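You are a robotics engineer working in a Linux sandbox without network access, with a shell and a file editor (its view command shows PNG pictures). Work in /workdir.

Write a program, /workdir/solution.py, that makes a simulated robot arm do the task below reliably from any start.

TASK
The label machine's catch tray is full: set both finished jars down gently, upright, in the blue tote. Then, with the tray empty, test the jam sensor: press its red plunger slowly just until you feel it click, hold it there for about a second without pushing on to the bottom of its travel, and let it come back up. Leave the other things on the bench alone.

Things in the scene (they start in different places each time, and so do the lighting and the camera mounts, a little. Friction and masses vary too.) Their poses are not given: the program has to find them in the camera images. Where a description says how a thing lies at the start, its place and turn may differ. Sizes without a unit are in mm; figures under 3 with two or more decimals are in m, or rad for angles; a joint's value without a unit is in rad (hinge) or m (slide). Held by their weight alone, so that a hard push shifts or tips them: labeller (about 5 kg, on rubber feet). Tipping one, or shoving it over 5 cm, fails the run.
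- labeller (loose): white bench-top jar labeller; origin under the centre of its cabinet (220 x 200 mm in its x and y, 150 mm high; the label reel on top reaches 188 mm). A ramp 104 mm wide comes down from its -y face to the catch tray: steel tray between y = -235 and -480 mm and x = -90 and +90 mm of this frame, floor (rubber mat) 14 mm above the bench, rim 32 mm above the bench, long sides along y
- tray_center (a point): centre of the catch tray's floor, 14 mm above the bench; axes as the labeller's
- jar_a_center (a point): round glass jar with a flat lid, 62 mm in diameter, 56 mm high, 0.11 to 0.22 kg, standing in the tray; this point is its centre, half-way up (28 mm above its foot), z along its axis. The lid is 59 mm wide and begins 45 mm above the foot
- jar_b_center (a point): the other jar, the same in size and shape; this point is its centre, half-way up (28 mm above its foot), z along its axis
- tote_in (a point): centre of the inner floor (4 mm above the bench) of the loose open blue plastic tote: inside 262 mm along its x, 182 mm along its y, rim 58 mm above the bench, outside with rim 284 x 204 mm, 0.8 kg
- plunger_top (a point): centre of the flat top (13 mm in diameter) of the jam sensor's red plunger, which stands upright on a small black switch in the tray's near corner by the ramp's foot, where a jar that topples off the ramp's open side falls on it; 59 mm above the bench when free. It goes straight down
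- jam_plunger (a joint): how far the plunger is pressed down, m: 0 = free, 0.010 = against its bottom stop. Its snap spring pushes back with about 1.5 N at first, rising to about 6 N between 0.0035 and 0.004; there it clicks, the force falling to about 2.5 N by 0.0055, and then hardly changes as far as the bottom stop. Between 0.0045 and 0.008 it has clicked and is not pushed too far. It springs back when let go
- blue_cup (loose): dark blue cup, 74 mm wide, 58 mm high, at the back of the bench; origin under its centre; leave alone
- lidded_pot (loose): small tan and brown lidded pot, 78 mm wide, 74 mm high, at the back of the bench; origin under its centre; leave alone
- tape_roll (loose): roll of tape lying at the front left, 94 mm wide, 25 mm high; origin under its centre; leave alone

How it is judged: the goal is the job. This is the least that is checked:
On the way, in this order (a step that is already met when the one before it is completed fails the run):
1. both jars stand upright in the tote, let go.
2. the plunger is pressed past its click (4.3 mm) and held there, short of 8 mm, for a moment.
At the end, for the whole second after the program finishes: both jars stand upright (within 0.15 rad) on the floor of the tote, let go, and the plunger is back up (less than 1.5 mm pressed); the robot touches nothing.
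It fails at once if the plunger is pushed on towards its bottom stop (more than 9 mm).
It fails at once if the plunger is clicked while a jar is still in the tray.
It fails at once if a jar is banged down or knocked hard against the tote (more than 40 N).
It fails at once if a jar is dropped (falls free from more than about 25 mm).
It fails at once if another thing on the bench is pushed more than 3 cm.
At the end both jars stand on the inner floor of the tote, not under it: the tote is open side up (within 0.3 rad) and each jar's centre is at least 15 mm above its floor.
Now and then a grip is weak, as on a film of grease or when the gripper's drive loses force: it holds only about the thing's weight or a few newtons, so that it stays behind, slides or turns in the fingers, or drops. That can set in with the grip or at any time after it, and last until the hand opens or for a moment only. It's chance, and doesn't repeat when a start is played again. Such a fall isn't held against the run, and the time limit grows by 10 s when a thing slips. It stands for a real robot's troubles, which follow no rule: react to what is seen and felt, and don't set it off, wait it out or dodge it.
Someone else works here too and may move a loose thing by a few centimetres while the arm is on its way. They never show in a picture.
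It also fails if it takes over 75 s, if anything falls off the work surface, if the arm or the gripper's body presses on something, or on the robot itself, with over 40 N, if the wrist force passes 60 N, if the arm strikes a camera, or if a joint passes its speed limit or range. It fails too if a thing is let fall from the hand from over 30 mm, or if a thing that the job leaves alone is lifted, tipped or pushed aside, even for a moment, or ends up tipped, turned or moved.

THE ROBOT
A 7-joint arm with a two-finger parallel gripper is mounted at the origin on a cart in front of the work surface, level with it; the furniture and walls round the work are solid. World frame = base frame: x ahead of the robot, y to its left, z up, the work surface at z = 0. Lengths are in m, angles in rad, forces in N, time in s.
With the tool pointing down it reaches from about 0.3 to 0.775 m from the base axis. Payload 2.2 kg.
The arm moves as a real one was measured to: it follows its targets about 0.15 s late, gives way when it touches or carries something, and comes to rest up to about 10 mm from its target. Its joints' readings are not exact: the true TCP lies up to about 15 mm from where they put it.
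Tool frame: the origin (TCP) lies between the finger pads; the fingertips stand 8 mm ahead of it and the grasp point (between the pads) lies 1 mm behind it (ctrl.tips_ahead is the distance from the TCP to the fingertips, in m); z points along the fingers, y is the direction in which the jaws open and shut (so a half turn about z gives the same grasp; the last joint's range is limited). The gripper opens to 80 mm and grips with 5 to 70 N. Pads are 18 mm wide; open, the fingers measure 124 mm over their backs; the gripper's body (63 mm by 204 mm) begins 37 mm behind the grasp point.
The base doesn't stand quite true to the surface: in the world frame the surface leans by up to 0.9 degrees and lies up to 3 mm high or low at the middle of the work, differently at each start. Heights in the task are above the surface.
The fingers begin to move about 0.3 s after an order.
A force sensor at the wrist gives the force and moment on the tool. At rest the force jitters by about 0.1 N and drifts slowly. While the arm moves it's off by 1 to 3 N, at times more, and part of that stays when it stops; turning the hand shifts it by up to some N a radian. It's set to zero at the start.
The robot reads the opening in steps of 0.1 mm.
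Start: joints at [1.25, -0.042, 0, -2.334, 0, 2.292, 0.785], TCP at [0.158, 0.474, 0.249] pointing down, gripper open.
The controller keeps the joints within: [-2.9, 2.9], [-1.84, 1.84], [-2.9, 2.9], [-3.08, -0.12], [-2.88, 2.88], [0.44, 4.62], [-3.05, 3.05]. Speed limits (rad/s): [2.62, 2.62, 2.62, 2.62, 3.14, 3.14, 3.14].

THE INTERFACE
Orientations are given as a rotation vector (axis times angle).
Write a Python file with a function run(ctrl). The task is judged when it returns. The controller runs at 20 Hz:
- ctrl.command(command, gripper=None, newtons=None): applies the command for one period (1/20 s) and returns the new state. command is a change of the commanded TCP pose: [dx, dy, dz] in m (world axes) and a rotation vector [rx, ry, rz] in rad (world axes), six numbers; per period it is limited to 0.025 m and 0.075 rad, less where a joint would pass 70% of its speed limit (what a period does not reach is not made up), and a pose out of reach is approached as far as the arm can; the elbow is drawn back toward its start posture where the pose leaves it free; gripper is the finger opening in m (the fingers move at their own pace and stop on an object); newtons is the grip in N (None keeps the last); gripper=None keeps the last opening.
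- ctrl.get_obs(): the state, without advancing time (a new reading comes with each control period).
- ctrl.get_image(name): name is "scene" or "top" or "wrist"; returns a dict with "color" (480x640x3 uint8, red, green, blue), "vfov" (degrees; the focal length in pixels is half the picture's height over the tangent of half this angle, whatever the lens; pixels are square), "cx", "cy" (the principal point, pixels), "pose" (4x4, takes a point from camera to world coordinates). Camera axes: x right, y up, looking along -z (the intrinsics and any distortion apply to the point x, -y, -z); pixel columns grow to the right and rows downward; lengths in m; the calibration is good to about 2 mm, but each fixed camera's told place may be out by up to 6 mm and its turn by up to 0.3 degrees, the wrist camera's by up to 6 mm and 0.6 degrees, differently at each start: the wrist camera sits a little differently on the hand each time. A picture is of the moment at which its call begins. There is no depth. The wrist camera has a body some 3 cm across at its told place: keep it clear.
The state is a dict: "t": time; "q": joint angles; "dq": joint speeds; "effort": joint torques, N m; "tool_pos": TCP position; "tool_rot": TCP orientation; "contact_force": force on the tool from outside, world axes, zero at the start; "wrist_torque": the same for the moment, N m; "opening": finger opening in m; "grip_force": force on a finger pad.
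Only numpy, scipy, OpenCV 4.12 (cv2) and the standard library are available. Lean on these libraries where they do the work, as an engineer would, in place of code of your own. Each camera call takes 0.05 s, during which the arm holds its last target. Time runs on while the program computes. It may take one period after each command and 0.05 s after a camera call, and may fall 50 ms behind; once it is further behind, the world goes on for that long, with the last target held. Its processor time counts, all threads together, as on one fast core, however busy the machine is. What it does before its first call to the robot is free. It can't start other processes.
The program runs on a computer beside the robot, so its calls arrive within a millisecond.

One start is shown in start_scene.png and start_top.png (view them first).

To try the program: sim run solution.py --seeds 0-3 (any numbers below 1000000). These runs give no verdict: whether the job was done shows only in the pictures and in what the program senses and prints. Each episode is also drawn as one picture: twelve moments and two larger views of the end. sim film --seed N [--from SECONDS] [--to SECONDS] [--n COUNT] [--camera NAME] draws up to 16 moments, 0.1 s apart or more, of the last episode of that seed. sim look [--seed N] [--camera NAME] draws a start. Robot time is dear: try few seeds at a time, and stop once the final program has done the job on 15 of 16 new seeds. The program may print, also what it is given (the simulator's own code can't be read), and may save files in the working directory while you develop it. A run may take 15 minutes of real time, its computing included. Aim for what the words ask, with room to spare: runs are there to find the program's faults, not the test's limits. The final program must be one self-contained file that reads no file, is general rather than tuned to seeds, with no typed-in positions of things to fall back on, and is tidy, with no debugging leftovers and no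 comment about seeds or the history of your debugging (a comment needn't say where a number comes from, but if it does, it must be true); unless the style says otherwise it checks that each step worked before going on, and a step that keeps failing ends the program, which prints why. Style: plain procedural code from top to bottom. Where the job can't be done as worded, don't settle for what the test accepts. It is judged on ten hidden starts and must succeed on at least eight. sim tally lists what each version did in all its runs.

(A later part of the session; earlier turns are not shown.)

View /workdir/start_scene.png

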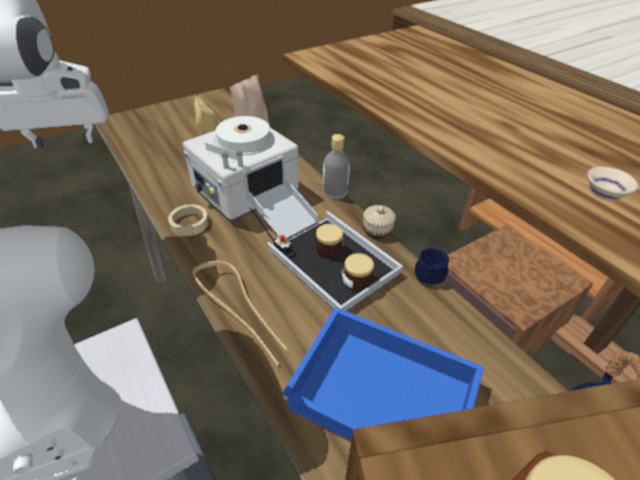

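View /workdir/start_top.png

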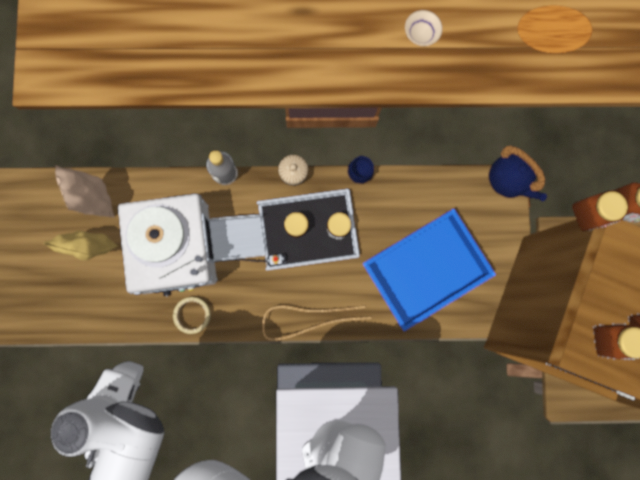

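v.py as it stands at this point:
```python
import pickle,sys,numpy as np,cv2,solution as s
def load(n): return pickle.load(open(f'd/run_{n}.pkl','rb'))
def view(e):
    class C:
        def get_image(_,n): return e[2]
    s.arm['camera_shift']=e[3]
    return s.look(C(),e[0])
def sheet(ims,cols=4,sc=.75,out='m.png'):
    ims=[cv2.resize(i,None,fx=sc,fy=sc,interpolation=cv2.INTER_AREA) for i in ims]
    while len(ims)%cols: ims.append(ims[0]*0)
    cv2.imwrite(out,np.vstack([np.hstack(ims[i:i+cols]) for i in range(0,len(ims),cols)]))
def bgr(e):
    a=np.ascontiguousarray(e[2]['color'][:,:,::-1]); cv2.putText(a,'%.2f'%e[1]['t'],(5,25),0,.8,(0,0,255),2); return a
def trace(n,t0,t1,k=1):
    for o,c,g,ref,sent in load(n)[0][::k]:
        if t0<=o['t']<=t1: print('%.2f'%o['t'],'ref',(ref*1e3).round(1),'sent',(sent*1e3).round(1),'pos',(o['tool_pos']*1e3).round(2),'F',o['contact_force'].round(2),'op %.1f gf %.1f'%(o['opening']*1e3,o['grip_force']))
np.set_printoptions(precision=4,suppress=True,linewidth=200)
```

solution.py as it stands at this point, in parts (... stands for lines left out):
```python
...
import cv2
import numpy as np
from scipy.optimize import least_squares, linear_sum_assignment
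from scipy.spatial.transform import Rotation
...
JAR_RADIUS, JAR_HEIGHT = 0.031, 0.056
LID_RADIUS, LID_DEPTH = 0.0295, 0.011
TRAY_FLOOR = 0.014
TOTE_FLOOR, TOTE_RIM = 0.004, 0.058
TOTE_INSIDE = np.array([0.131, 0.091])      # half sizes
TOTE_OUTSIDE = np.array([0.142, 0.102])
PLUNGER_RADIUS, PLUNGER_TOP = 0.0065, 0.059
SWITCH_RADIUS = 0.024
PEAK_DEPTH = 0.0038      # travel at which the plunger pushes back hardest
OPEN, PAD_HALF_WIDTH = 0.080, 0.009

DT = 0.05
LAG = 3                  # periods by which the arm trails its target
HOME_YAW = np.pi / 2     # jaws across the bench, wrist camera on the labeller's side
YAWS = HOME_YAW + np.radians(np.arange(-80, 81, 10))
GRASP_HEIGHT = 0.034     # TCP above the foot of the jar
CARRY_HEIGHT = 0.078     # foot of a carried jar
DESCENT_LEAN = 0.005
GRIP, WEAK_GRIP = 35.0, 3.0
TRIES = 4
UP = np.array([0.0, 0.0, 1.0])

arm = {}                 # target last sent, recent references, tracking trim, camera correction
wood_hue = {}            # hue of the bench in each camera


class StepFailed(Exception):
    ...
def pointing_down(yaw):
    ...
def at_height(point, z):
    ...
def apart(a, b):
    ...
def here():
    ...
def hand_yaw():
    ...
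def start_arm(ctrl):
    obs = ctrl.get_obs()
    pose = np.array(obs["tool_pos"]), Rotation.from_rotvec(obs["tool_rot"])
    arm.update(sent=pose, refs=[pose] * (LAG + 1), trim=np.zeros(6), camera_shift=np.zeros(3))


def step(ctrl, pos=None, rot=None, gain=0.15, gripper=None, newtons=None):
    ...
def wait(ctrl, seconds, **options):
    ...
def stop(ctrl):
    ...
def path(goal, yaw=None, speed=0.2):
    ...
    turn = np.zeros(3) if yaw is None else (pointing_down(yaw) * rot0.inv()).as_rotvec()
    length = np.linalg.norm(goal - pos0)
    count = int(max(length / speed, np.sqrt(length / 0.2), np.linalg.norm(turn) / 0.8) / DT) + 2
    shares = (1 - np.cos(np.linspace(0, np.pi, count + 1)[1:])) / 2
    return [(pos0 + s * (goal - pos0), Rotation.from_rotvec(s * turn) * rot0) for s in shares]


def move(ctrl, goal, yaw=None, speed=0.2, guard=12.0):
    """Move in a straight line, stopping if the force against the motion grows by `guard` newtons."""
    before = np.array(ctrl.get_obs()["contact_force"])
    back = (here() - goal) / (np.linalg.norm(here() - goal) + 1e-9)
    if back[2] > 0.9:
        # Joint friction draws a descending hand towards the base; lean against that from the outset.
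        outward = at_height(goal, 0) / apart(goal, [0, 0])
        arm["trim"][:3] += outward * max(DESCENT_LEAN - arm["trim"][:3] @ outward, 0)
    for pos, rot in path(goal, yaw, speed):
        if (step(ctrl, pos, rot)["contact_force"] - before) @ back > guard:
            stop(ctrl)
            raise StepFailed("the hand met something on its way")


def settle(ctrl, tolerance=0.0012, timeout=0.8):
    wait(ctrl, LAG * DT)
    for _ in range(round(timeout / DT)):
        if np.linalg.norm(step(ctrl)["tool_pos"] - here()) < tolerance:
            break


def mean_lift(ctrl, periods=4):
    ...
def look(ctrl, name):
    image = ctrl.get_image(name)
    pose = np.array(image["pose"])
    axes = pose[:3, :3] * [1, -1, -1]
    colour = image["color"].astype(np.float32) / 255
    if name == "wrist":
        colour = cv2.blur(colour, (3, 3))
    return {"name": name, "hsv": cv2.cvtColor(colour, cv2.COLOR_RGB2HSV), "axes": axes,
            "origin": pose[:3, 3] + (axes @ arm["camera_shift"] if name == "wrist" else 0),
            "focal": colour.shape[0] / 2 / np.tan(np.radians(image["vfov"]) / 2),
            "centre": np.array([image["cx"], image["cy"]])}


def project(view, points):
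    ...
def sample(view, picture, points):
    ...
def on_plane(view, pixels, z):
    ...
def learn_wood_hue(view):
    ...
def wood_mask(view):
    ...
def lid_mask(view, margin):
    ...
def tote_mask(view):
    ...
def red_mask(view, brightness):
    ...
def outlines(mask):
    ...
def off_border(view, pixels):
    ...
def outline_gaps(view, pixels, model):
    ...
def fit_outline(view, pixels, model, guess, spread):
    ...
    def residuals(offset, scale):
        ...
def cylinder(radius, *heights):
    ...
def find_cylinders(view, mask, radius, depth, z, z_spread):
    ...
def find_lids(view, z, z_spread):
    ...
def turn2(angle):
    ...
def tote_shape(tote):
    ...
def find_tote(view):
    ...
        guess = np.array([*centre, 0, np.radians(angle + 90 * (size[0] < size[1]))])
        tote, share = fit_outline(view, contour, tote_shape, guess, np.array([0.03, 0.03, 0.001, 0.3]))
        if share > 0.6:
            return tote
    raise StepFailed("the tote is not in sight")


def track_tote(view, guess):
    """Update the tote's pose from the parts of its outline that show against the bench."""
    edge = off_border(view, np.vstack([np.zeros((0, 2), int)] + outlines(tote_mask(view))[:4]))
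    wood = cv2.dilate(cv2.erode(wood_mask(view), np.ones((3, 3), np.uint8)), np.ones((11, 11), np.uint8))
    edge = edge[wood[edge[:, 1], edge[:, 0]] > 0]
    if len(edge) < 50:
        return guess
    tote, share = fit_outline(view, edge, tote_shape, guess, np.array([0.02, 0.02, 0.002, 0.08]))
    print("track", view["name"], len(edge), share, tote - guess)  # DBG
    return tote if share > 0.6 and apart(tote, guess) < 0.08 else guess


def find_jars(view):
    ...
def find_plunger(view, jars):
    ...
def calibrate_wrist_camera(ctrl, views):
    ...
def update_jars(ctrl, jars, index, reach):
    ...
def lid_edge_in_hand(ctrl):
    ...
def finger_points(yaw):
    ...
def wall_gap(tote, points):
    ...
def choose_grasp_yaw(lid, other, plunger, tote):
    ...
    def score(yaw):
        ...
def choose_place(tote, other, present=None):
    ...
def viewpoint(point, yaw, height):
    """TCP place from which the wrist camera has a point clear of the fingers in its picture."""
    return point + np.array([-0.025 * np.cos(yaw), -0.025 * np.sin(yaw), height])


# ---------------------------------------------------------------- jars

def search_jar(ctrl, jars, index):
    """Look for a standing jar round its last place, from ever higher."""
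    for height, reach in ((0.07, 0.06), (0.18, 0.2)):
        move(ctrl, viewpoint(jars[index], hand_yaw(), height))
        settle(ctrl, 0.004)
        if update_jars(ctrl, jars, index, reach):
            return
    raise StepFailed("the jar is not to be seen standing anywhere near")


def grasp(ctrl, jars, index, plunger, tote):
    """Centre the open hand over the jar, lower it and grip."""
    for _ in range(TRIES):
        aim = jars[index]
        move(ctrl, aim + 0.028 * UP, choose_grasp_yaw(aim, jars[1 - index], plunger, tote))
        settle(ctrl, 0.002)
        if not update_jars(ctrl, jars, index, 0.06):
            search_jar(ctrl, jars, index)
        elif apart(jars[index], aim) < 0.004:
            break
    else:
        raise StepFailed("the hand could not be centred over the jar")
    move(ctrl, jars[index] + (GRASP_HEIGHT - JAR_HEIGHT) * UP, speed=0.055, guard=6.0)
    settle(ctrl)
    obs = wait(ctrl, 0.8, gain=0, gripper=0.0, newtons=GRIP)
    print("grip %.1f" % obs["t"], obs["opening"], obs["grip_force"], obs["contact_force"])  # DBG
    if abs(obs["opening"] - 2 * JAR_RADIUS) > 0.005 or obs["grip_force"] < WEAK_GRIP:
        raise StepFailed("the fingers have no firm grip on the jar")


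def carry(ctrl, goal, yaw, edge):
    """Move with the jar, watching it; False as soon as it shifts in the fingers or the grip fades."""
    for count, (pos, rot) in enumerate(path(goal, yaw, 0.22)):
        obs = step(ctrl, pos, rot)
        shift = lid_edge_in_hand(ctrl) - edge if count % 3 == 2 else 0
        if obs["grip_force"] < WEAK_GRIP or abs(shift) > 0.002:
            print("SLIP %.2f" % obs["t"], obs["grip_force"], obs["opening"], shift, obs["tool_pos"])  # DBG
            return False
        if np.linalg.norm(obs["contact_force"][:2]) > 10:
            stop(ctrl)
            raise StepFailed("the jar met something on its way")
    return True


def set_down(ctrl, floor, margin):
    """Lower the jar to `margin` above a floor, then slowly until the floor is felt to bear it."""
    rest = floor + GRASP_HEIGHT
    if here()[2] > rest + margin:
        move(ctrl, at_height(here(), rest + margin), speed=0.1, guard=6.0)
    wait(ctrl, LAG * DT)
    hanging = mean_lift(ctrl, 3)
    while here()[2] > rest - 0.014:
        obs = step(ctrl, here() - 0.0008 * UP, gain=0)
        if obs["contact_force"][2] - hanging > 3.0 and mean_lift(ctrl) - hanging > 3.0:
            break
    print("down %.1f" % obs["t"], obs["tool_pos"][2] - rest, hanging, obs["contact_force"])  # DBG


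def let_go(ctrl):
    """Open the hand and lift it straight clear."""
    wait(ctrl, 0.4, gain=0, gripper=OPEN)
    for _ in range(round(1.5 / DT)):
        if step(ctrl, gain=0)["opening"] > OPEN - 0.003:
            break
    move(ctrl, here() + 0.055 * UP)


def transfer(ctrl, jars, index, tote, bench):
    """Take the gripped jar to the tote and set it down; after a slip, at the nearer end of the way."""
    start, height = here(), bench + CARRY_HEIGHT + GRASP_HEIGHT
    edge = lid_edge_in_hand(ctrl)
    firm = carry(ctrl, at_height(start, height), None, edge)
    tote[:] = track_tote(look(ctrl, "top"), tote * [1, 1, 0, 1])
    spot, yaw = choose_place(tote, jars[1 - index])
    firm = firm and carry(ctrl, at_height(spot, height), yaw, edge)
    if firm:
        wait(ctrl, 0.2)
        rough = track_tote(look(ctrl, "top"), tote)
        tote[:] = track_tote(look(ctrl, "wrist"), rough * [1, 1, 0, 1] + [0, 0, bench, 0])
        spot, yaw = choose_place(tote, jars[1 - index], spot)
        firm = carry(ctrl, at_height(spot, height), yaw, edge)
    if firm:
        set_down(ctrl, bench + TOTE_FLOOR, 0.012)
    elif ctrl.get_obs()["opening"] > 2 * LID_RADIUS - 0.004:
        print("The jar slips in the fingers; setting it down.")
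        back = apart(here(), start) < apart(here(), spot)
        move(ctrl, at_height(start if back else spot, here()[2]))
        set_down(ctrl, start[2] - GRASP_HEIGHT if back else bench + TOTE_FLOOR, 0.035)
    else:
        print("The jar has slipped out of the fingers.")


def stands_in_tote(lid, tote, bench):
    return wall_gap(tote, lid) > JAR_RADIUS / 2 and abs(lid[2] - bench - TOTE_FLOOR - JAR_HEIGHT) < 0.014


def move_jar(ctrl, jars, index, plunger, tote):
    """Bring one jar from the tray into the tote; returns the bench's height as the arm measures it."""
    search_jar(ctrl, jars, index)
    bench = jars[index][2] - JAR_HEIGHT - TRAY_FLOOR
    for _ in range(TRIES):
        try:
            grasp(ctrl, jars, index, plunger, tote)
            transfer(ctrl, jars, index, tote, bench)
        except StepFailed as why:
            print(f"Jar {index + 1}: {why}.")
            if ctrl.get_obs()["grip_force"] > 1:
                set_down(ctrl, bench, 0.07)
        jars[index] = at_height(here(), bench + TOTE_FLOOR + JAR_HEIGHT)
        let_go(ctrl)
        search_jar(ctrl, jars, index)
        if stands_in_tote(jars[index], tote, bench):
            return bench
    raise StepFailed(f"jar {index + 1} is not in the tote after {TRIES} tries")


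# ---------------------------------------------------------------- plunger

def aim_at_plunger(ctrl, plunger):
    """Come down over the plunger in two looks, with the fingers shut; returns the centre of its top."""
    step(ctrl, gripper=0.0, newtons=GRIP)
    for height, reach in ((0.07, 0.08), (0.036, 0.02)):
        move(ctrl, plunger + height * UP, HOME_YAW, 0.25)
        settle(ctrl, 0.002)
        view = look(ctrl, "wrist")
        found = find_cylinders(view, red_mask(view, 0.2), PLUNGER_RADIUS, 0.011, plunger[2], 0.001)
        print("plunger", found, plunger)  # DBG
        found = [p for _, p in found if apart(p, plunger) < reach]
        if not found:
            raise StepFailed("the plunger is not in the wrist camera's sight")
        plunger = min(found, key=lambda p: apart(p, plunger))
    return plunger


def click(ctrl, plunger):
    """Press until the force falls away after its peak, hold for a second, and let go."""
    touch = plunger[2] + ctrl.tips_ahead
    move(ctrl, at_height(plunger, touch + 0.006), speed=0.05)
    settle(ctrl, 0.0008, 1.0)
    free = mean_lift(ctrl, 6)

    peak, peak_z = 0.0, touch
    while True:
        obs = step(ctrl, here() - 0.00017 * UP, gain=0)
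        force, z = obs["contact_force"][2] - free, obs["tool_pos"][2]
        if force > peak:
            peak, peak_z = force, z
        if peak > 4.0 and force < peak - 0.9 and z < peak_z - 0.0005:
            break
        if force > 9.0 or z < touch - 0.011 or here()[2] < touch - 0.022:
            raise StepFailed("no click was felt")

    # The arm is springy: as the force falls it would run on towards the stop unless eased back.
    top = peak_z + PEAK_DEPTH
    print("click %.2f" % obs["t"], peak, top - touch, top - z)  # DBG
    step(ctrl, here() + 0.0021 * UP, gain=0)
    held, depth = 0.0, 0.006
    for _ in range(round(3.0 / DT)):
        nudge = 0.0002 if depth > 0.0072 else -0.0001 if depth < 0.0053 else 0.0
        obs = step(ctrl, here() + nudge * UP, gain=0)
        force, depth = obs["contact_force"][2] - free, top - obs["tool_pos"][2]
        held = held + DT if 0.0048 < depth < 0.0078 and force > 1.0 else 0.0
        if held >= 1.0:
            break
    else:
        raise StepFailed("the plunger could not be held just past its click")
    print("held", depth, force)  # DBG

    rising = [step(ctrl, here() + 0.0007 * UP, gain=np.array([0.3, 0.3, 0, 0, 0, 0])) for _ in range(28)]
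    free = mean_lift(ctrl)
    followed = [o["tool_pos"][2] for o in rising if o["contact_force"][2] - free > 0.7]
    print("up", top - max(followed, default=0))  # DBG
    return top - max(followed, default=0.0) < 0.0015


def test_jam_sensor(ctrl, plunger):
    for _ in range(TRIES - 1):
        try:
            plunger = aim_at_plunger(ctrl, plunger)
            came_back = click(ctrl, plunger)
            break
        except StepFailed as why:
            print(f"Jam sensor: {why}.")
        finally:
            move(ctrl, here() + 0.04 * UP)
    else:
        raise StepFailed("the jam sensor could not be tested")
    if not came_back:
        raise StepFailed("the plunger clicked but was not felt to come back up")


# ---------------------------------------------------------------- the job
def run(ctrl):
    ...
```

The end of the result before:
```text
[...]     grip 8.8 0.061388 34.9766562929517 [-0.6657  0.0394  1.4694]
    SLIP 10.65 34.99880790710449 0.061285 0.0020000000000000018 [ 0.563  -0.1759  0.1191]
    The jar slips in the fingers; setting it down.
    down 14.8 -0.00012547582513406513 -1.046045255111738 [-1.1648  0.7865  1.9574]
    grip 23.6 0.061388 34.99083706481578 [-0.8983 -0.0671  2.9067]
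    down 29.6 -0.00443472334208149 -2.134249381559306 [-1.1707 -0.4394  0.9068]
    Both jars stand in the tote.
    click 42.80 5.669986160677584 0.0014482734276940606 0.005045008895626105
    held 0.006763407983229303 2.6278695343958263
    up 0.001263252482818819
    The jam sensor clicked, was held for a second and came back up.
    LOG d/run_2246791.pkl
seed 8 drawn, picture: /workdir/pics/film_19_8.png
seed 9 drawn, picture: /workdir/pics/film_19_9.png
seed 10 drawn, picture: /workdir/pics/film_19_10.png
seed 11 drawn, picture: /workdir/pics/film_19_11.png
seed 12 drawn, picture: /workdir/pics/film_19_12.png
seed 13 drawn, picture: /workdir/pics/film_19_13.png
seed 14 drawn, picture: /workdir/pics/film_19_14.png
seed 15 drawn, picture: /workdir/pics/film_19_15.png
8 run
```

```bash
cd /workdir; cat > t6.py <<'E'
from v import *
def edges(n):
    log,ims=load(n)
    s.learn_wood_hue(view([e for e in ims if e[0]=='wrist' and not e[3].any()][-1]))
    last=-1; out=[]
    for o,c,g,ref,sent in log:
        if abs(o['grip_force']-last)>1.5 and o['opening']>.02: out.append('%.2f:%.0f'%(o['t'],o['grip_force'])); last=o['grip_force']
    print(n,' '.join(out)); ed=[]
    for e in ims:
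        if e[0]=='wrist' and e[1]['grip_force']>.5:
            class C:
                def get_obs(_): return e[1]
                def get_image(_,n): return e[2]
            s.arm['camera_shift']=e[3]; ed.append('%.1f'%(1e3*s.lid_edge_in_hand(C())))
    print('  ',' '.join(ed))
    return ims
if __name__=='__main__':
  for n in sys.argv[1:]: edges(n)
E
python3 t6.py $(grep -o "run_[0-9]*" out.txt | cut -c5-); python3 -c "
from v import *
ims=load(2246791)[1]
es=[e for e in ims if e[0]=='wrist' and 8.7<e[1]['t']<18]
sheet([bgr(e) for e in es])"
```

View /workdir/m.png

```text
2246141 7.97:1 8.02:35 12.32:26 12.37:35 14.12:0 21.27:35 27.77:0
   35.0 35.0 35.0 35.0 35.0 35.0 35.0 35.3 35.3 35.3 35.3 35.3 35.3 35.3 35.3 36.3 36.3 36.3 36.3 36.3 36.3 36.3 36.3 36.3 36.3 36.3 36.3 36.3 36.3 36.3 36.3 36.3 36.3
2246201 8.11:1 8.16:35 14.51:0 21.56:35 28.11:0
   34.8 34.8 34.8 34.8 34.8 34.8 34.8 35.0 35.0 35.0 35.0 35.0 35.0 35.0 35.0 35.0 35.0 36.8 36.8 36.8 36.8 36.8 36.8 36.8 36.8 36.8 36.8 36.8 36.8 36.8 36.8 36.8 36.8 36.8 36.8 36.8
2245957 8.30:1 8.35:35 14.85:0 22.35:35 23.15:21 23.20:19 29.25:35 29.80:0
   35.3 35.3 35.3 35.3 35.3 35.3 35.3 35.3 35.3 35.3 35.3 35.3 35.3 35.3 35.3 35.3 36.8 36.8 36.8 36.8 36.8 36.8 36.8 36.8 36.8 36.8 36.8 36.8 36.8 36.8 36.8 36.8 36.8 36.8 36.8 36.8
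2246086 8.47:1 8.52:35 14.97:0 24.12:35 24.32:13 24.37:10 24.87:35 30.42:0
   35.8 35.8 35.8 35.8 35.8 35.8 35.8 35.8 35.8 35.8 35.8 35.8 35.8 35.8 35.8 36.0 36.0 36.8 37.0 37.0 37.0 37.0 37.0 37.0 37.0 37.0 37.0 37.0 37.0 37.0 37.0
2246414 8.17:35 14.42:0 22.02:35 27.97:0
   35.3 35.3 35.3 35.3 35.3 35.3 35.3 35.3 35.3 35.3 35.5 35.5 35.5 35.5 35.5 35.5 35.5 35.5 35.5 35.5 35.5 35.5 35.5 35.5 35.5 35.5 35.5 35.5 35.5 35.5 35.5
2246563 8.52:1 8.57:35 14.92:0 23.47:35 30.32:0
   35.3 35.3 35.3 35.3 35.3 35.3 35.3 35.3 35.3 35.3 35.3 35.3 35.3 35.3 35.3 36.3 36.3 36.3 36.3 36.5 36.3 36.3 36.3 36.5 36.3 36.5 36.5 36.5 36.5 36.5 36.5 36.5 36.3
2246585 8.45:1 8.50:35 14.70:0 21.90:35 28.90:0
   35.8 35.8 35.8 35.8 35.8 35.8 35.8 35.8 36.0 35.8 35.8 35.8 35.8 35.8 35.8 35.8 37.0 37.0 37.0 37.0 37.0 37.0 37.0 37.0 37.0 37.0 37.0 37.0 36.8 36.8 36.8 36.8 36.8 36.5 36.8 36.5 36.8
2246791 8.45:1 8.50:35 9.50:20 9.55:10 9.65:35 15.35:0 23.40:35 30.15:0
   35.8 35.8 35.8 35.8 36.8 37.5 37.5 37.5 37.5 37.8 36.3 36.3 36.3 36.3 36.3 36.3 36.3 36.3 36.3 36.3 36.3 36.3 36.3 36.0 36.0 36.0 36.0 36.0
```

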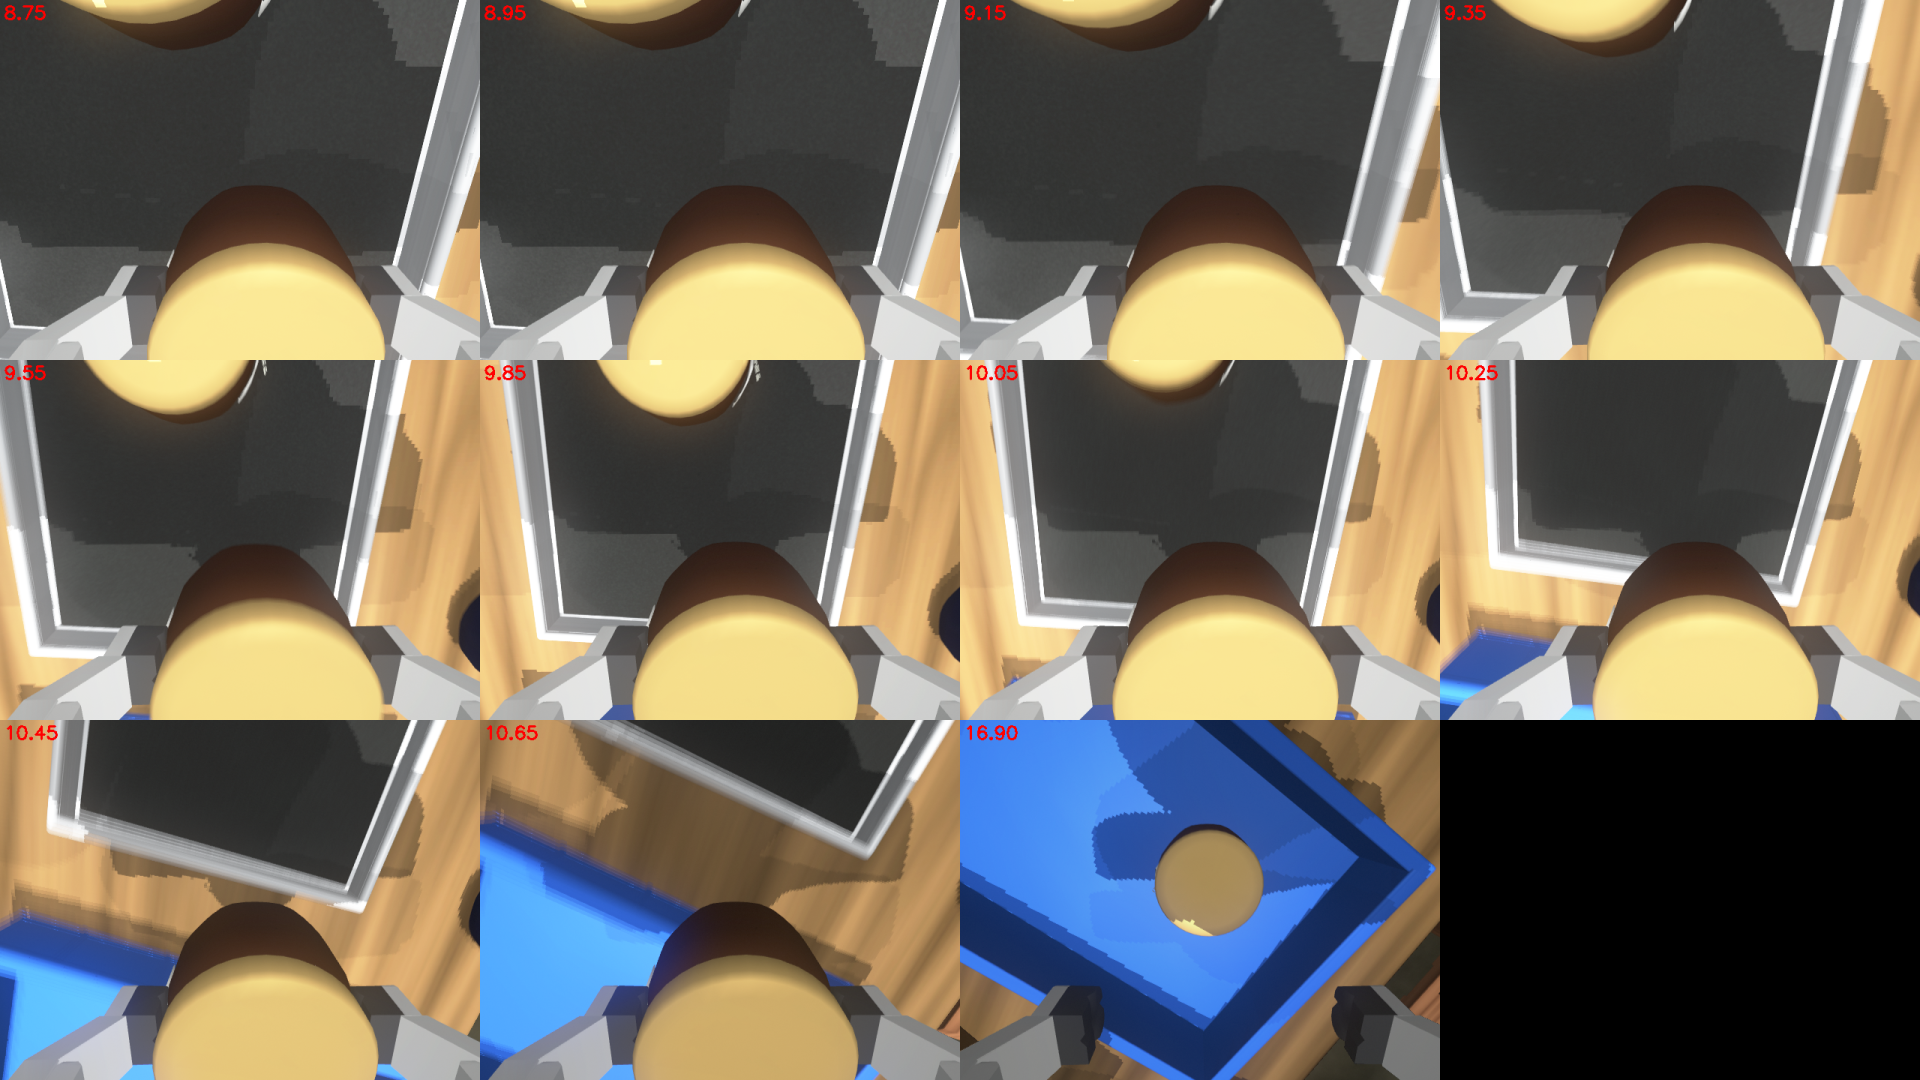

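```bash
cd /workdir; python3 - <<'E'
s=open('solution.py').read()
def rep(a,b):
    global s
    assert a in s,a
    s=s.replace(a,b)
a=s.index("def move(ctrl"); b=s.index("def settle")
s=s[:a]+'''def begin_move(goal):
    """Ready the arm for a move; returns the direction in which an obstacle would push back."""
    back = (here() - goal) / (np.linalg.norm(here() - goal) + 1e-9)
    if back[2] > 0.9:
        # Joint friction draws a descending hand towards the base; lean against that from the outset.
        outward = at_height(goal, 0) / apart(goal, [0, 0])
        arm["trim"][:3] += outward * max(DESCENT_LEAN - arm["trim"][:3] @ outward, 0)
    return back


def move(ctrl, goal, yaw=None, speed=0.2, guard=12.0):
    """Move in a straight line, stopping if the force against the motion grows by `guard` newtons."""
    before, back = np.array(ctrl.get_obs()["contact_force"]), begin_move(goal)
    for pos, rot in path(goal, yaw, speed):
        if (step(ctrl, pos, rot)["contact_force"] - before) @ back > guard:
            stop(ctrl)
            raise StepFailed("the hand met something on its way")


'''+s[b:]
a=s.index('    obs = wait(ctrl, 0.8, gain=0, gripper=0.0'); b=s.index("def stands_in_tote")
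s=s[:a]+'''    for _ in range(TRIES):
        obs = wait(ctrl, 0.8, gain=0, gripper=0.0, newtons=GRIP)
        print("grip %.1f" % obs["t"], obs["opening"], obs["grip_force"], obs["contact_force"])  # DBG
        if abs(obs["opening"] - 2 * JAR_RADIUS) > 0.005:
            raise StepFailed("the fingers did not close on the jar")
        if obs["grip_force"] > WEAK_GRIP:
            return {"edge": lid_edge_in_hand(ctrl), "sunk": 0.0, "weak": False}
        print("The grip is weak; gripping again.")
        open_hand(ctrl)
    raise StepFailed("the grip stays weak")


def open_hand(ctrl):
    step(ctrl, gain=0, gripper=OPEN)
    for _ in range(round(2.0 / DT)):
        if step(ctrl, gain=0)["opening"] > OPEN - 0.003:
            return
    raise StepFailed("the hand does not open")


def carry(ctrl, hold, goal, yaw=None, speed=0.22, stop_if_weak=False):
    """Move with the jar, feeling and watching the grip; False if the move was cut short.

    The goal is for a jar that has not slid: the hand stays higher by as much as the jar has sunk.
    """
    sunk = hold["sunk"]
    goal = goal + sunk * UP
    before, back = np.array(ctrl.get_obs()["contact_force"]), begin_move(goal)
    for count, (pos, rot) in enumerate(path(goal, yaw, speed)):
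        obs = step(ctrl, pos + (hold["sunk"] - sunk) * UP, rot, newtons=MAX_GRIP if hold["weak"] else None)
        if obs["opening"] < 2 * LID_RADIUS - 0.004:
            stop(ctrl)
            raise StepFailed("it slipped out of the fingers")
        shift = lid_edge_in_hand(ctrl) - hold["edge"] if count % 3 == 2 else 0.0
        if shift > 0.001:
            hold["sunk"] = np.clip(SINK_PER_SHIFT * shift, hold["sunk"], 0.03)
        if not hold["weak"] and (obs["grip_force"] < WEAK_GRIP or abs(shift) > 0.0015):
            print("The grip has weakened or the jar has shifted in it.")
            print("SLIP %.2f" % obs["t"], obs["grip_force"], obs["opening"], shift, obs["tool_pos"])  # DBG
            hold["weak"] = True
        if (obs["contact_force"] - before) @ back > 7.0 or (hold["weak"] and stop_if_weak):
            stop(ctrl)
            return False
    return True


def set_down(ctrl, hold, rest):
    """Lower the jar nearly to where it should rest, then slowly until it is felt to be borne."""
    if here()[2] > rest[2] + 0.012 + hold["sunk"] and not carry(ctrl, hold, rest + 0.012 * UP, speed=0.09):
        return False
    wait(ctrl, LAG * DT)
    hanging = mean_lift(ctrl, 3)
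    while here()[2] > rest[2] - 0.016:
        obs = step(ctrl, here() - 0.0008 * UP, gain=0)
        if obs["contact_force"][2] - hanging > 3.0 and mean_lift(ctrl) - hanging > 3.0:
            break
    print("down %.1f" % obs["t"], obs["tool_pos"][2] - rest[2], hanging, obs["contact_force"], hold)  # DBG
    return True


def follow_tote(tote, seen, jars, index):
    """Take over the tote's newly seen pose; a jar already in it has gone along."""
    other = jars[1 - index]
    if wall_gap(tote, other) > 0:
        other[:2] = seen[:2] + turn2(seen[3] - tote[3]) @ (other[:2] - tote[:2])
    tote[:] = seen


def transfer(ctrl, hold, jars, index, tote, bench):
    """Set the gripped jar down in the tote, or back where it stood if that cannot be done safely."""
    start, height = here(), bench + CARRY_HEIGHT + GRASP_HEIGHT
    if carry(ctrl, hold, at_height(start, height), stop_if_weak=True):
        follow_tote(tote, track_tote(look(ctrl, "top"), tote, 0.0), jars, index)
        spot, yaw = choose_place(tote, jars[1 - index])
        for _ in range(TRIES - 1):
            if not carry(ctrl, hold, at_height(spot, height), yaw):
                break
            # Someone may have moved the tote meanwhile.
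            wait(ctrl, 0.2)
            rough = track_tote(look(ctrl, "top"), tote, 0.0)
            follow_tote(tote, track_tote(look(ctrl, "wrist"), rough, bench), jars, index)
            spot, yaw = choose_place(tote, jars[1 - index], spot)
            if (carry(ctrl, hold, at_height(spot, height), yaw)
                    and set_down(ctrl, hold, at_height(spot, bench + TOTE_FLOOR + GRASP_HEIGHT))):
                return
            print("The jar met something on its way down; looking again.")
        carry(ctrl, hold, at_height(here(), height + 0.015))
        carry(ctrl, hold, at_height(start, height + 0.015))
    print("Putting the jar back to grip it afresh.")
    set_down(ctrl, hold, start)


'''+s[b:]
a=s.index('            grasp(ctrl, jars, index, plunger, tote)\n'); b=s.index("        search_jar(ctrl, jars, index)\n        if stands")
s=s[:a]+'''            hold = grasp(ctrl, jars, index, plunger, tote)
            transfer(ctrl, hold, jars, index, tote, bench)
        except StepFailed as why:
            print(f"Jar {index + 1}: {why}.")
        jars[index] = at_height(here(), bench + TOTE_FLOOR + JAR_HEIGHT)
        open_hand(ctrl)
        move(ctrl, at_height(here(), max(here()[2], jars[index][2] + 0.04)))
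'''+s[b:]
rep("GRIP, WEAK_GRIP = 35.0, 3.0\n","GRIP, WEAK_GRIP, MAX_GRIP = 35.0, 24.0, 70.0     # N\nSINK_PER_SHIFT = 2.5     # how far a held jar sinks for each shift of its lid's edge in the wrist view\n")
rep("DESCENT_LEAN = 0.005\n","DESCENT_LEAN = 0.005     # outward trim that a descent needs\n")
rep('"""Centre the open hand over the jar, lower it and grip."""','"""Centre the open hand over the jar, lower it and grip; returns the state of the hold."""')
rep("def track_tote(view, guess):\n","def track_tote(view, guess, bench):\n")
rep('''show against the bench."""\n''','''show against the bench."""\n    guess = np.array([guess[0], guess[1], bench, guess[3]])\n''')
open('solution.py','w').write(s)
E
cat solution.py wrap.txt > dev.py
# development-only fault injection: let the jar go at a chosen point of the first carry
python3 - <<'E'
w=open('wrap.txt').read()
w=w.replace("            o=ctrl.command(c,g,n);","""            p=ctrl.get_obs()
            if p['grip_force']>20 and 'y0' not in st: st['y0']=p['tool_pos'][1]; st['d']=[.0,.06,.15][int(abs(p['tool_pos'][0])*1e3)%3]
            if 'y0' in st and 'k' not in st and p['tool_pos'][2]>.10 and p['tool_pos'][1]<st['y0']-st['d']+.001: st['k']=0; print('INJECT',p['t'],st)
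            if st.get('k',99)<5:
                g=.068 if st['k']<4 else 0.; st['k']+=1
            o=ctrl.command(c,g,n);""").replace("log=[];","st={}; log=[];")
open('inj.py','w').write(open('solution.py').read()+w)
E
sim run inj.py --seeds 16-19 > out.txt; grep -vE "track|plunger \[|calib|^    \[arr|printed" out.txt
```

```text
seed 16: ran (14.99 s, 0.24 s of it while the program computed)
  peaks (forces smoothed over 0.04 s; joint_speed as a share of its limit): {'wrist_N': 4.4, 'joint_speed': 0.37}; upsets: ['tote was moved 20 mm at 3.2 s']
    lids 4.4 [array([0.5476, 0.0049, 0.0787])] [0.5409 0.0009 0.0701]
    lids 5.7 [array([0.548 , 0.0048, 0.0784])] [0.5476 0.0049 0.0787]
    grip 8.4 0.061388 34.96376574039459 [-0.5931  0.0695  1.1922]
    INJECT 9.1833 {'y0': np.float64(0.004763763344868823), 'd': 0.0, 'k': 0}
    place [ 0.0298  0.5427 -0.1767  1.9199]
    The grip has weakened or the jar has shifted in it.
    SLIP 9.53 0.0 0.063654 0.002250000000000002 [0.5477 0.0047 0.1196]
    Jar 1: it slipped out of the fingers.
    lids 11.8 [] [ 0.5445 -0.0523  0.0687]
    lids 13.6 [] [ 0.5445 -0.0523  0.0687]
    Stopped: the jar is not to be seen standing anywhere near.
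    LOG d/run_2247980.pkl
seed 17: ran (17.04 s, 0.14 s of it while the program computed)
  peaks (forces smoothed over 0.04 s; joint_speed as a share of its limit): {'wrist_N': 2.56, 'joint_speed': 0.41}
    lids 4.6 [array([ 0.5648, -0.0451,  0.0755])] [ 0.5543 -0.039   0.0701]
    lids 5.8 [array([ 0.5649, -0.045 ,  0.0756])] [ 0.5648 -0.0451  0.0755]
    grip 8.6 0.061903 3.819062188267708 [ 0.327  -0.2647  0.1028]
    The grip is weak; gripping again.
    grip 9.9 0.061388 34.94879108009627 [ 0.1024 -0.0464  0.7485]
    place [ 0.0244  0.6075 -0.2361  2.4435]
    INJECT 12.0917 {'y0': np.float64(-0.045278439349408034), 'd': 0.15, 'k': 0}
    place [ 0.022   0.618  -0.2465  2.4435]
    The grip has weakened or the jar has shifted in it.
    SLIP 12.69 0.0 0.065817 0.0 [ 0.61   -0.2295  0.1182]
    Jar 1: it slipped out of the fingers.
    lids 14.7 [] [ 0.6109 -0.2314  0.0655]
    lids 15.7 [] [ 0.6109 -0.2314  0.0655]
    Stopped: the jar is not to be seen standing anywhere near.
    LOG d/run_2247975.pkl
seed 18: ran (16.36 s, 0.36 s of it while the program computed)
  peaks (forces smoothed over 0.04 s; joint_speed as a share of its limit): {'wrist_N': 5.65, 'joint_speed': 0.37}; upsets: ['tote was moved 35 mm at 11.4 s']
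    lids 4.4 [array([0.4988, 0.0109, 0.0772])] [0.496  0.0167 0.0699]
    lids 5.6 [array([0.4993, 0.0104, 0.0766])] [0.4988 0.0109 0.0772]
    grip 8.4 0.061593999999999996 17.88106620311737 [ 0.7197 -0.2252 -0.1865]
    The grip is weak; gripping again.
    grip 9.7 0.061491 34.947350258007646 [-0.2907 -0.3254  0.616 ]
    place [ 0.0324  0.4718 -0.1985  1.5708]
    INJECT 10.6917 {'y0': np.float64(0.010349940891850002), 'd': 0.0, 'k': 0}
    The grip has weakened or the jar has shifted in it.
    SLIP 11.04 0.0 0.063654 0.0020000000000000018 [0.4955 0.0002 0.1167]
    Jar 1: it slipped out of the fingers.
    lids 13.2 [] [ 0.4909 -0.072   0.0672]
    lids 15.1 [] [ 0.4909 -0.072   0.0672]
    Stopped: the jar is not to be seen standing anywhere near.
    LOG d/run_2248002.pkl
seed 19: stopped at 57.43 s: the program stopped with an error, or used up its computing time (57.43 s, 0.47 s of it while the program computed)
  peaks (forces smoothed over 0.04 s; joint_speed as a share of its limit): {'wrist_N': 5.98, 'joint_speed': 0.42}
    Traceback (most recent call last):
      File "/workdir/inj.py", line 705, in run
        pickle.dump((log,ims),open(name,'wb'))
        ~~~~~~~~~~~^^^^^^^^^^^^^^^^^^^^^^^^^^^
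    OSError: [Errno 27] File too large
    lids 4.3 [array([0.5887, 0.0535, 0.0694])] [0.5872 0.0657 0.0699]
    lids 5.3 [array([0.5885, 0.0568, 0.0765])] [0.5887 0.0535 0.0694]
    grip 7.9 0.061388 34.982861385215074 [-0.1164 -0.0214  3.5057]
    place [ 0.0252  0.6376 -0.2407  2.0944]
    INJECT 9.4917 {'y0': np.float64(0.05693086601465146), 'd': 0.06, 'k': 0}
    The grip has weakened or the jar has shifted in it.
    SLIP 9.84 0.0 0.063654 0.0 [ 0.6038 -0.0824  0.1198]
    Jar 1: it slipped out of the fingers.
    lids 12.3 [] [ 0.6235 -0.1782  0.0594]
    lids 14.1 [array([ 0.577 , -0.1102,  0.0604])] [ 0.6235 -0.1782  0.0594]
    lids 16.0 [array([ 0.5807, -0.107 ,  0.0595])] [ 0.577  -0.1102  0.0604]
    lids 16.8 [array([ 0.5803, -0.1076,  0.0594])] [ 0.5807 -0.107   0.0595]
    grip 19.6 0.061491 34.898967754561454 [-0.4572  0.3161  0.603 ]
    place [ 0.0252  0.6377 -0.2402  2.0944]
    place [ 0.0225  0.6376 -0.256   2.0944]
    down 25.4 0.002816864295643276 -1.9140481796245996 [-0.9732  0.7726  1.6019] {'edge': np.float64(0.03450000000000002), 'sunk': 0.0, 'weak': False}
    lids 27.6 [array([ 0.6363, -0.2568,  0.0638])] [ 0.6376 -0.256   0.0594]
    lids 30.0 [array([0.5505, 0.1493, 0.0769])] [0.5495 0.1581 0.0701]
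    lids 31.5 [array([0.5511, 0.1498, 0.0765])] [0.5505 0.1493 0.0769]
    grip 34.3 0.061388 34.97775744530372 [ 0.0122 -0.0694  1.1929]
    place [ 0.0274  0.5372 -0.2099  2.0944]
    place [ 0.0256  0.5359 -0.223   2.0944]
    down 41.1 -0.003510907225978299 -1.6893501988882533 [-1.0959  0.7957  1.6846] {'edge': np.float64(0.03575000000000002), 'sunk': 0.0, 'weak': False}
    lids 43.3 [array([ 0.5357, -0.223 ,  0.0615]), array([ 0.6385, -0.2567,  0.0634])] [ 0.5359 -0.223   0.0669]
    Both jars stand in the tote.
    click 54.27 5.903402601161782 -0.000662529824076441 0.004539377880990195
    held 0.006082762135687744 2.8142912060909415
    up -4.999819905718295e-06
    The jam sensor clicked, was held for a second and came back up.
    LOG d/run_2248520.pkl
seed 16 drawn, picture: /workdir/pics/film_23_16.png
seed 17 drawn, picture: /workdir/pics/film_23_17.png
seed 18 drawn, picture: /workdir/pics/film_23_18.png
seed 19 drawn, picture: /workdir/pics/film_23_19.png
4 run
```

```bash
cd /workdir; python3 -c "
from v import *
o=[]
for n in (2247980,2247975,2248002):
    es=[e for e in load(n)[1] if e[0]=='wrist']
    o+=[bgr(e) for e in es[-4:]]
sheet(o)"; sim film --seed 16 --from 9.3 --to 10.8 --n 12
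```

View /workdir/m.png

```text
picture: /workdir/pics/part_0_16.png
```

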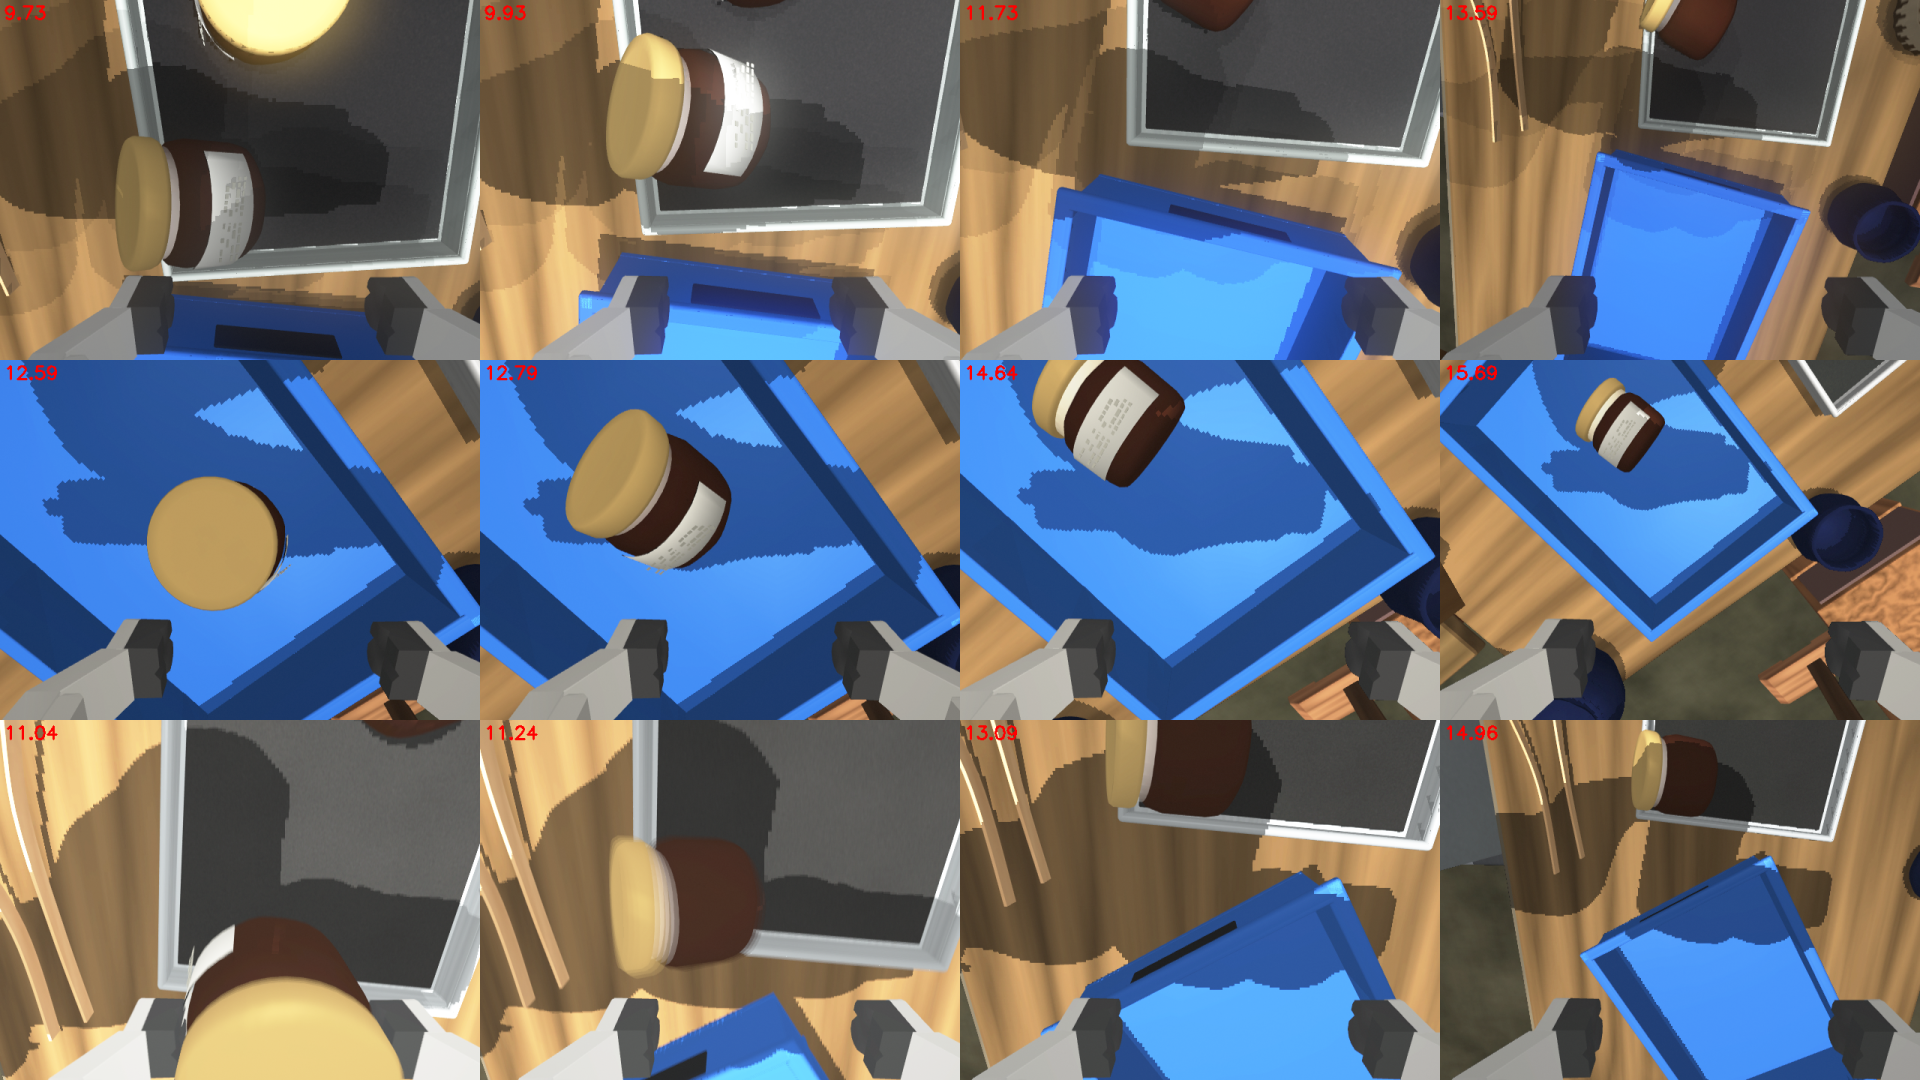

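```bash
cd /workdir; rm -f d/run_2248520.pkl; cat > t7.py <<'E'
from v import *
import glob
o=[]
for f in sorted(glob.glob('d/run_*.pkl')):
    n=f[6:-4]; log,ims=load(n)
    w=[e for e in ims if e[0]=='wrist']
    s.learn_wood_hue(view([e for e in w if not e[3].any()][-1]))
    out=[]
    for e in w:
        if e[3].any() and e[1]['opening']>.07:
            v=view(e); tp=e[1]['tool_pos']
            fs=[(sh,p,m) for m in (-12,3.5,9) for sh,p in s.find_cylinders(v,s.lid_mask(v,m),.0295,.011,.068,.02) if s.apart(p,tp)<.045]
            if fs:
                b=max(fs,key=lambda x:x[0]); out.append('%.1f(%.2f,%d)'%(b[1][2]*1e3,b[0],len(fs)))
                if b[0]<.9: o+=[bgr(e),cv2.cvtColor(s.lid_mask(v,b[2]),8)]
            else: out.append('NONE')
    print(n,' '.join(out))
if o: sheet(o[:24],6,.5)
e=[e for e in load(2243114)[1] if abs(e[1]['t']-5.75)<.1][0]; print(view(e)['hsv'][380:420:4,350], view(e)['hsv'][370,150:200:10])
E
python3 t7.py
```

View /workdir/m.png

```text
2239842 78.8(0.98,1)
2240155 81.6(1.00,2) 81.1(0.98,2) 68.1(1.00,2) 83.1(1.00,3) 82.7(0.98,2) 67.3(1.00,2)
2242900 73.6(0.99,1) 73.5(0.68,1) 58.7(1.00,2) 73.8(1.00,2) 73.4(0.96,3) 55.7(1.00,2)
2242919 74.0(0.99,1) 73.8(0.96,1) 63.3(1.00,3) 73.8(1.00,3) 74.4(0.99,2) 62.1(1.00,2)
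2243114 75.4(0.98,1) 71.5(0.80,1) 75.1(0.98,1) 71.5(0.83,2) 63.7(1.00,1) 60.1(1.00,3) 75.0(0.99,2) 75.9(0.99,2) 76.2(1.00,2) 75.9(0.99,2) 76.1(1.00,2) 75.8(0.99,2) 63.7(1.00,1) 60.4(1.00,2)
2243200 75.3(1.00,3) 73.9(0.92,1) 58.7(1.00,3) 76.4(1.00,3) 75.7(0.98,2) 76.6(1.00,3) 76.0(0.98,2) 60.1(1.00,3)
2245070 76.0(0.98,1) 72.0(0.80,1) 64.3(1.00,1) 75.7(0.99,2) 76.5(0.99,2) 64.2(1.00,1)
2245107 72.5(1.00,3) 71.5(0.96,1) 56.8(1.00,2) 73.5(1.00,2) 73.3(0.98,3) 58.1(1.00,2)
2245108 77.1(0.99,1) 77.3(0.96,2) 65.3(1.00,2) 78.4(1.00,2) 78.1(0.99,2) 65.3(1.00,2)
2245177 75.7(1.00,2) 74.5(0.98,1) 60.2(1.00,2) 78.0(1.00,2) 77.1(0.98,2) 60.9(1.00,2)
2245957 77.0(1.00,2) 76.0(0.95,1) 63.2(1.00,2) 78.4(1.00,3) 77.6(0.99,2) 64.1(1.00,2)
2246086 73.8(0.98,2) 73.6(0.96,2) 62.1(1.00,3) 74.2(1.00,3) 73.2(0.99,3) 63.7(1.00,3)
2246141 75.1(0.99,1) 74.8(0.97,1) 64.5(1.00,2) 76.0(1.00,3) 75.8(0.99,2) 64.2(1.00,2)
2246201 75.2(0.99,1) 75.4(0.99,2) 64.2(1.00,1) 74.7(1.00,2) 75.1(0.99,2) 64.6(0.99,1)
2246414 78.5(0.99,2) 78.3(0.97,1) 69.6(1.00,2) 76.9(1.00,2) 77.8(0.99,3) 67.2(1.00,2)
2246563 76.1(1.00,2) 74.6(0.75,1) 62.9(1.00,2) 75.8(1.00,2) 74.6(0.94,1) 62.7(1.00,2)
2246585 78.2(1.00,2) 77.4(0.96,1) 64.7(1.00,1) 76.8(0.99,2) 75.8(0.95,2) 65.5(0.97,1)
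2246791 73.0(1.00,2) 72.1(0.96,1) 57.2(1.00,1) 73.1(1.00,2) 73.1(0.96,1) 55.7(1.00,1)
2247975 75.5(0.98,1) 75.6(0.78,2) NONE NONE
2247980 78.7(0.98,2) 78.4(0.97,1) NONE NONE
2248002 77.2(1.00,2) 76.6(0.66,1) NONE NONE
[[59.9999  0.098   1.    ]
 [59.9999  0.0985  1.    ]
 [59.9999  0.098   1.    ]
 [59.9999  0.0985  1.    ]
 [59.9999  0.0985  1.    ]
 [59.9999  0.0993  1.    ]
 [59.9999  0.1094  1.    ]
 [59.9999  0.1185  1.    ]
 [55.0617  0.212   0.9987]
 [32.525   0.4978  0.8736]] [[ 14.4827   0.0298   0.4235]
 [257.1421   0.0095   0.3211]
 [248.5713   0.0094   0.3233]
 [220.0027   0.0041   0.3207]
 [249.9998   0.0086   0.3054]]
```

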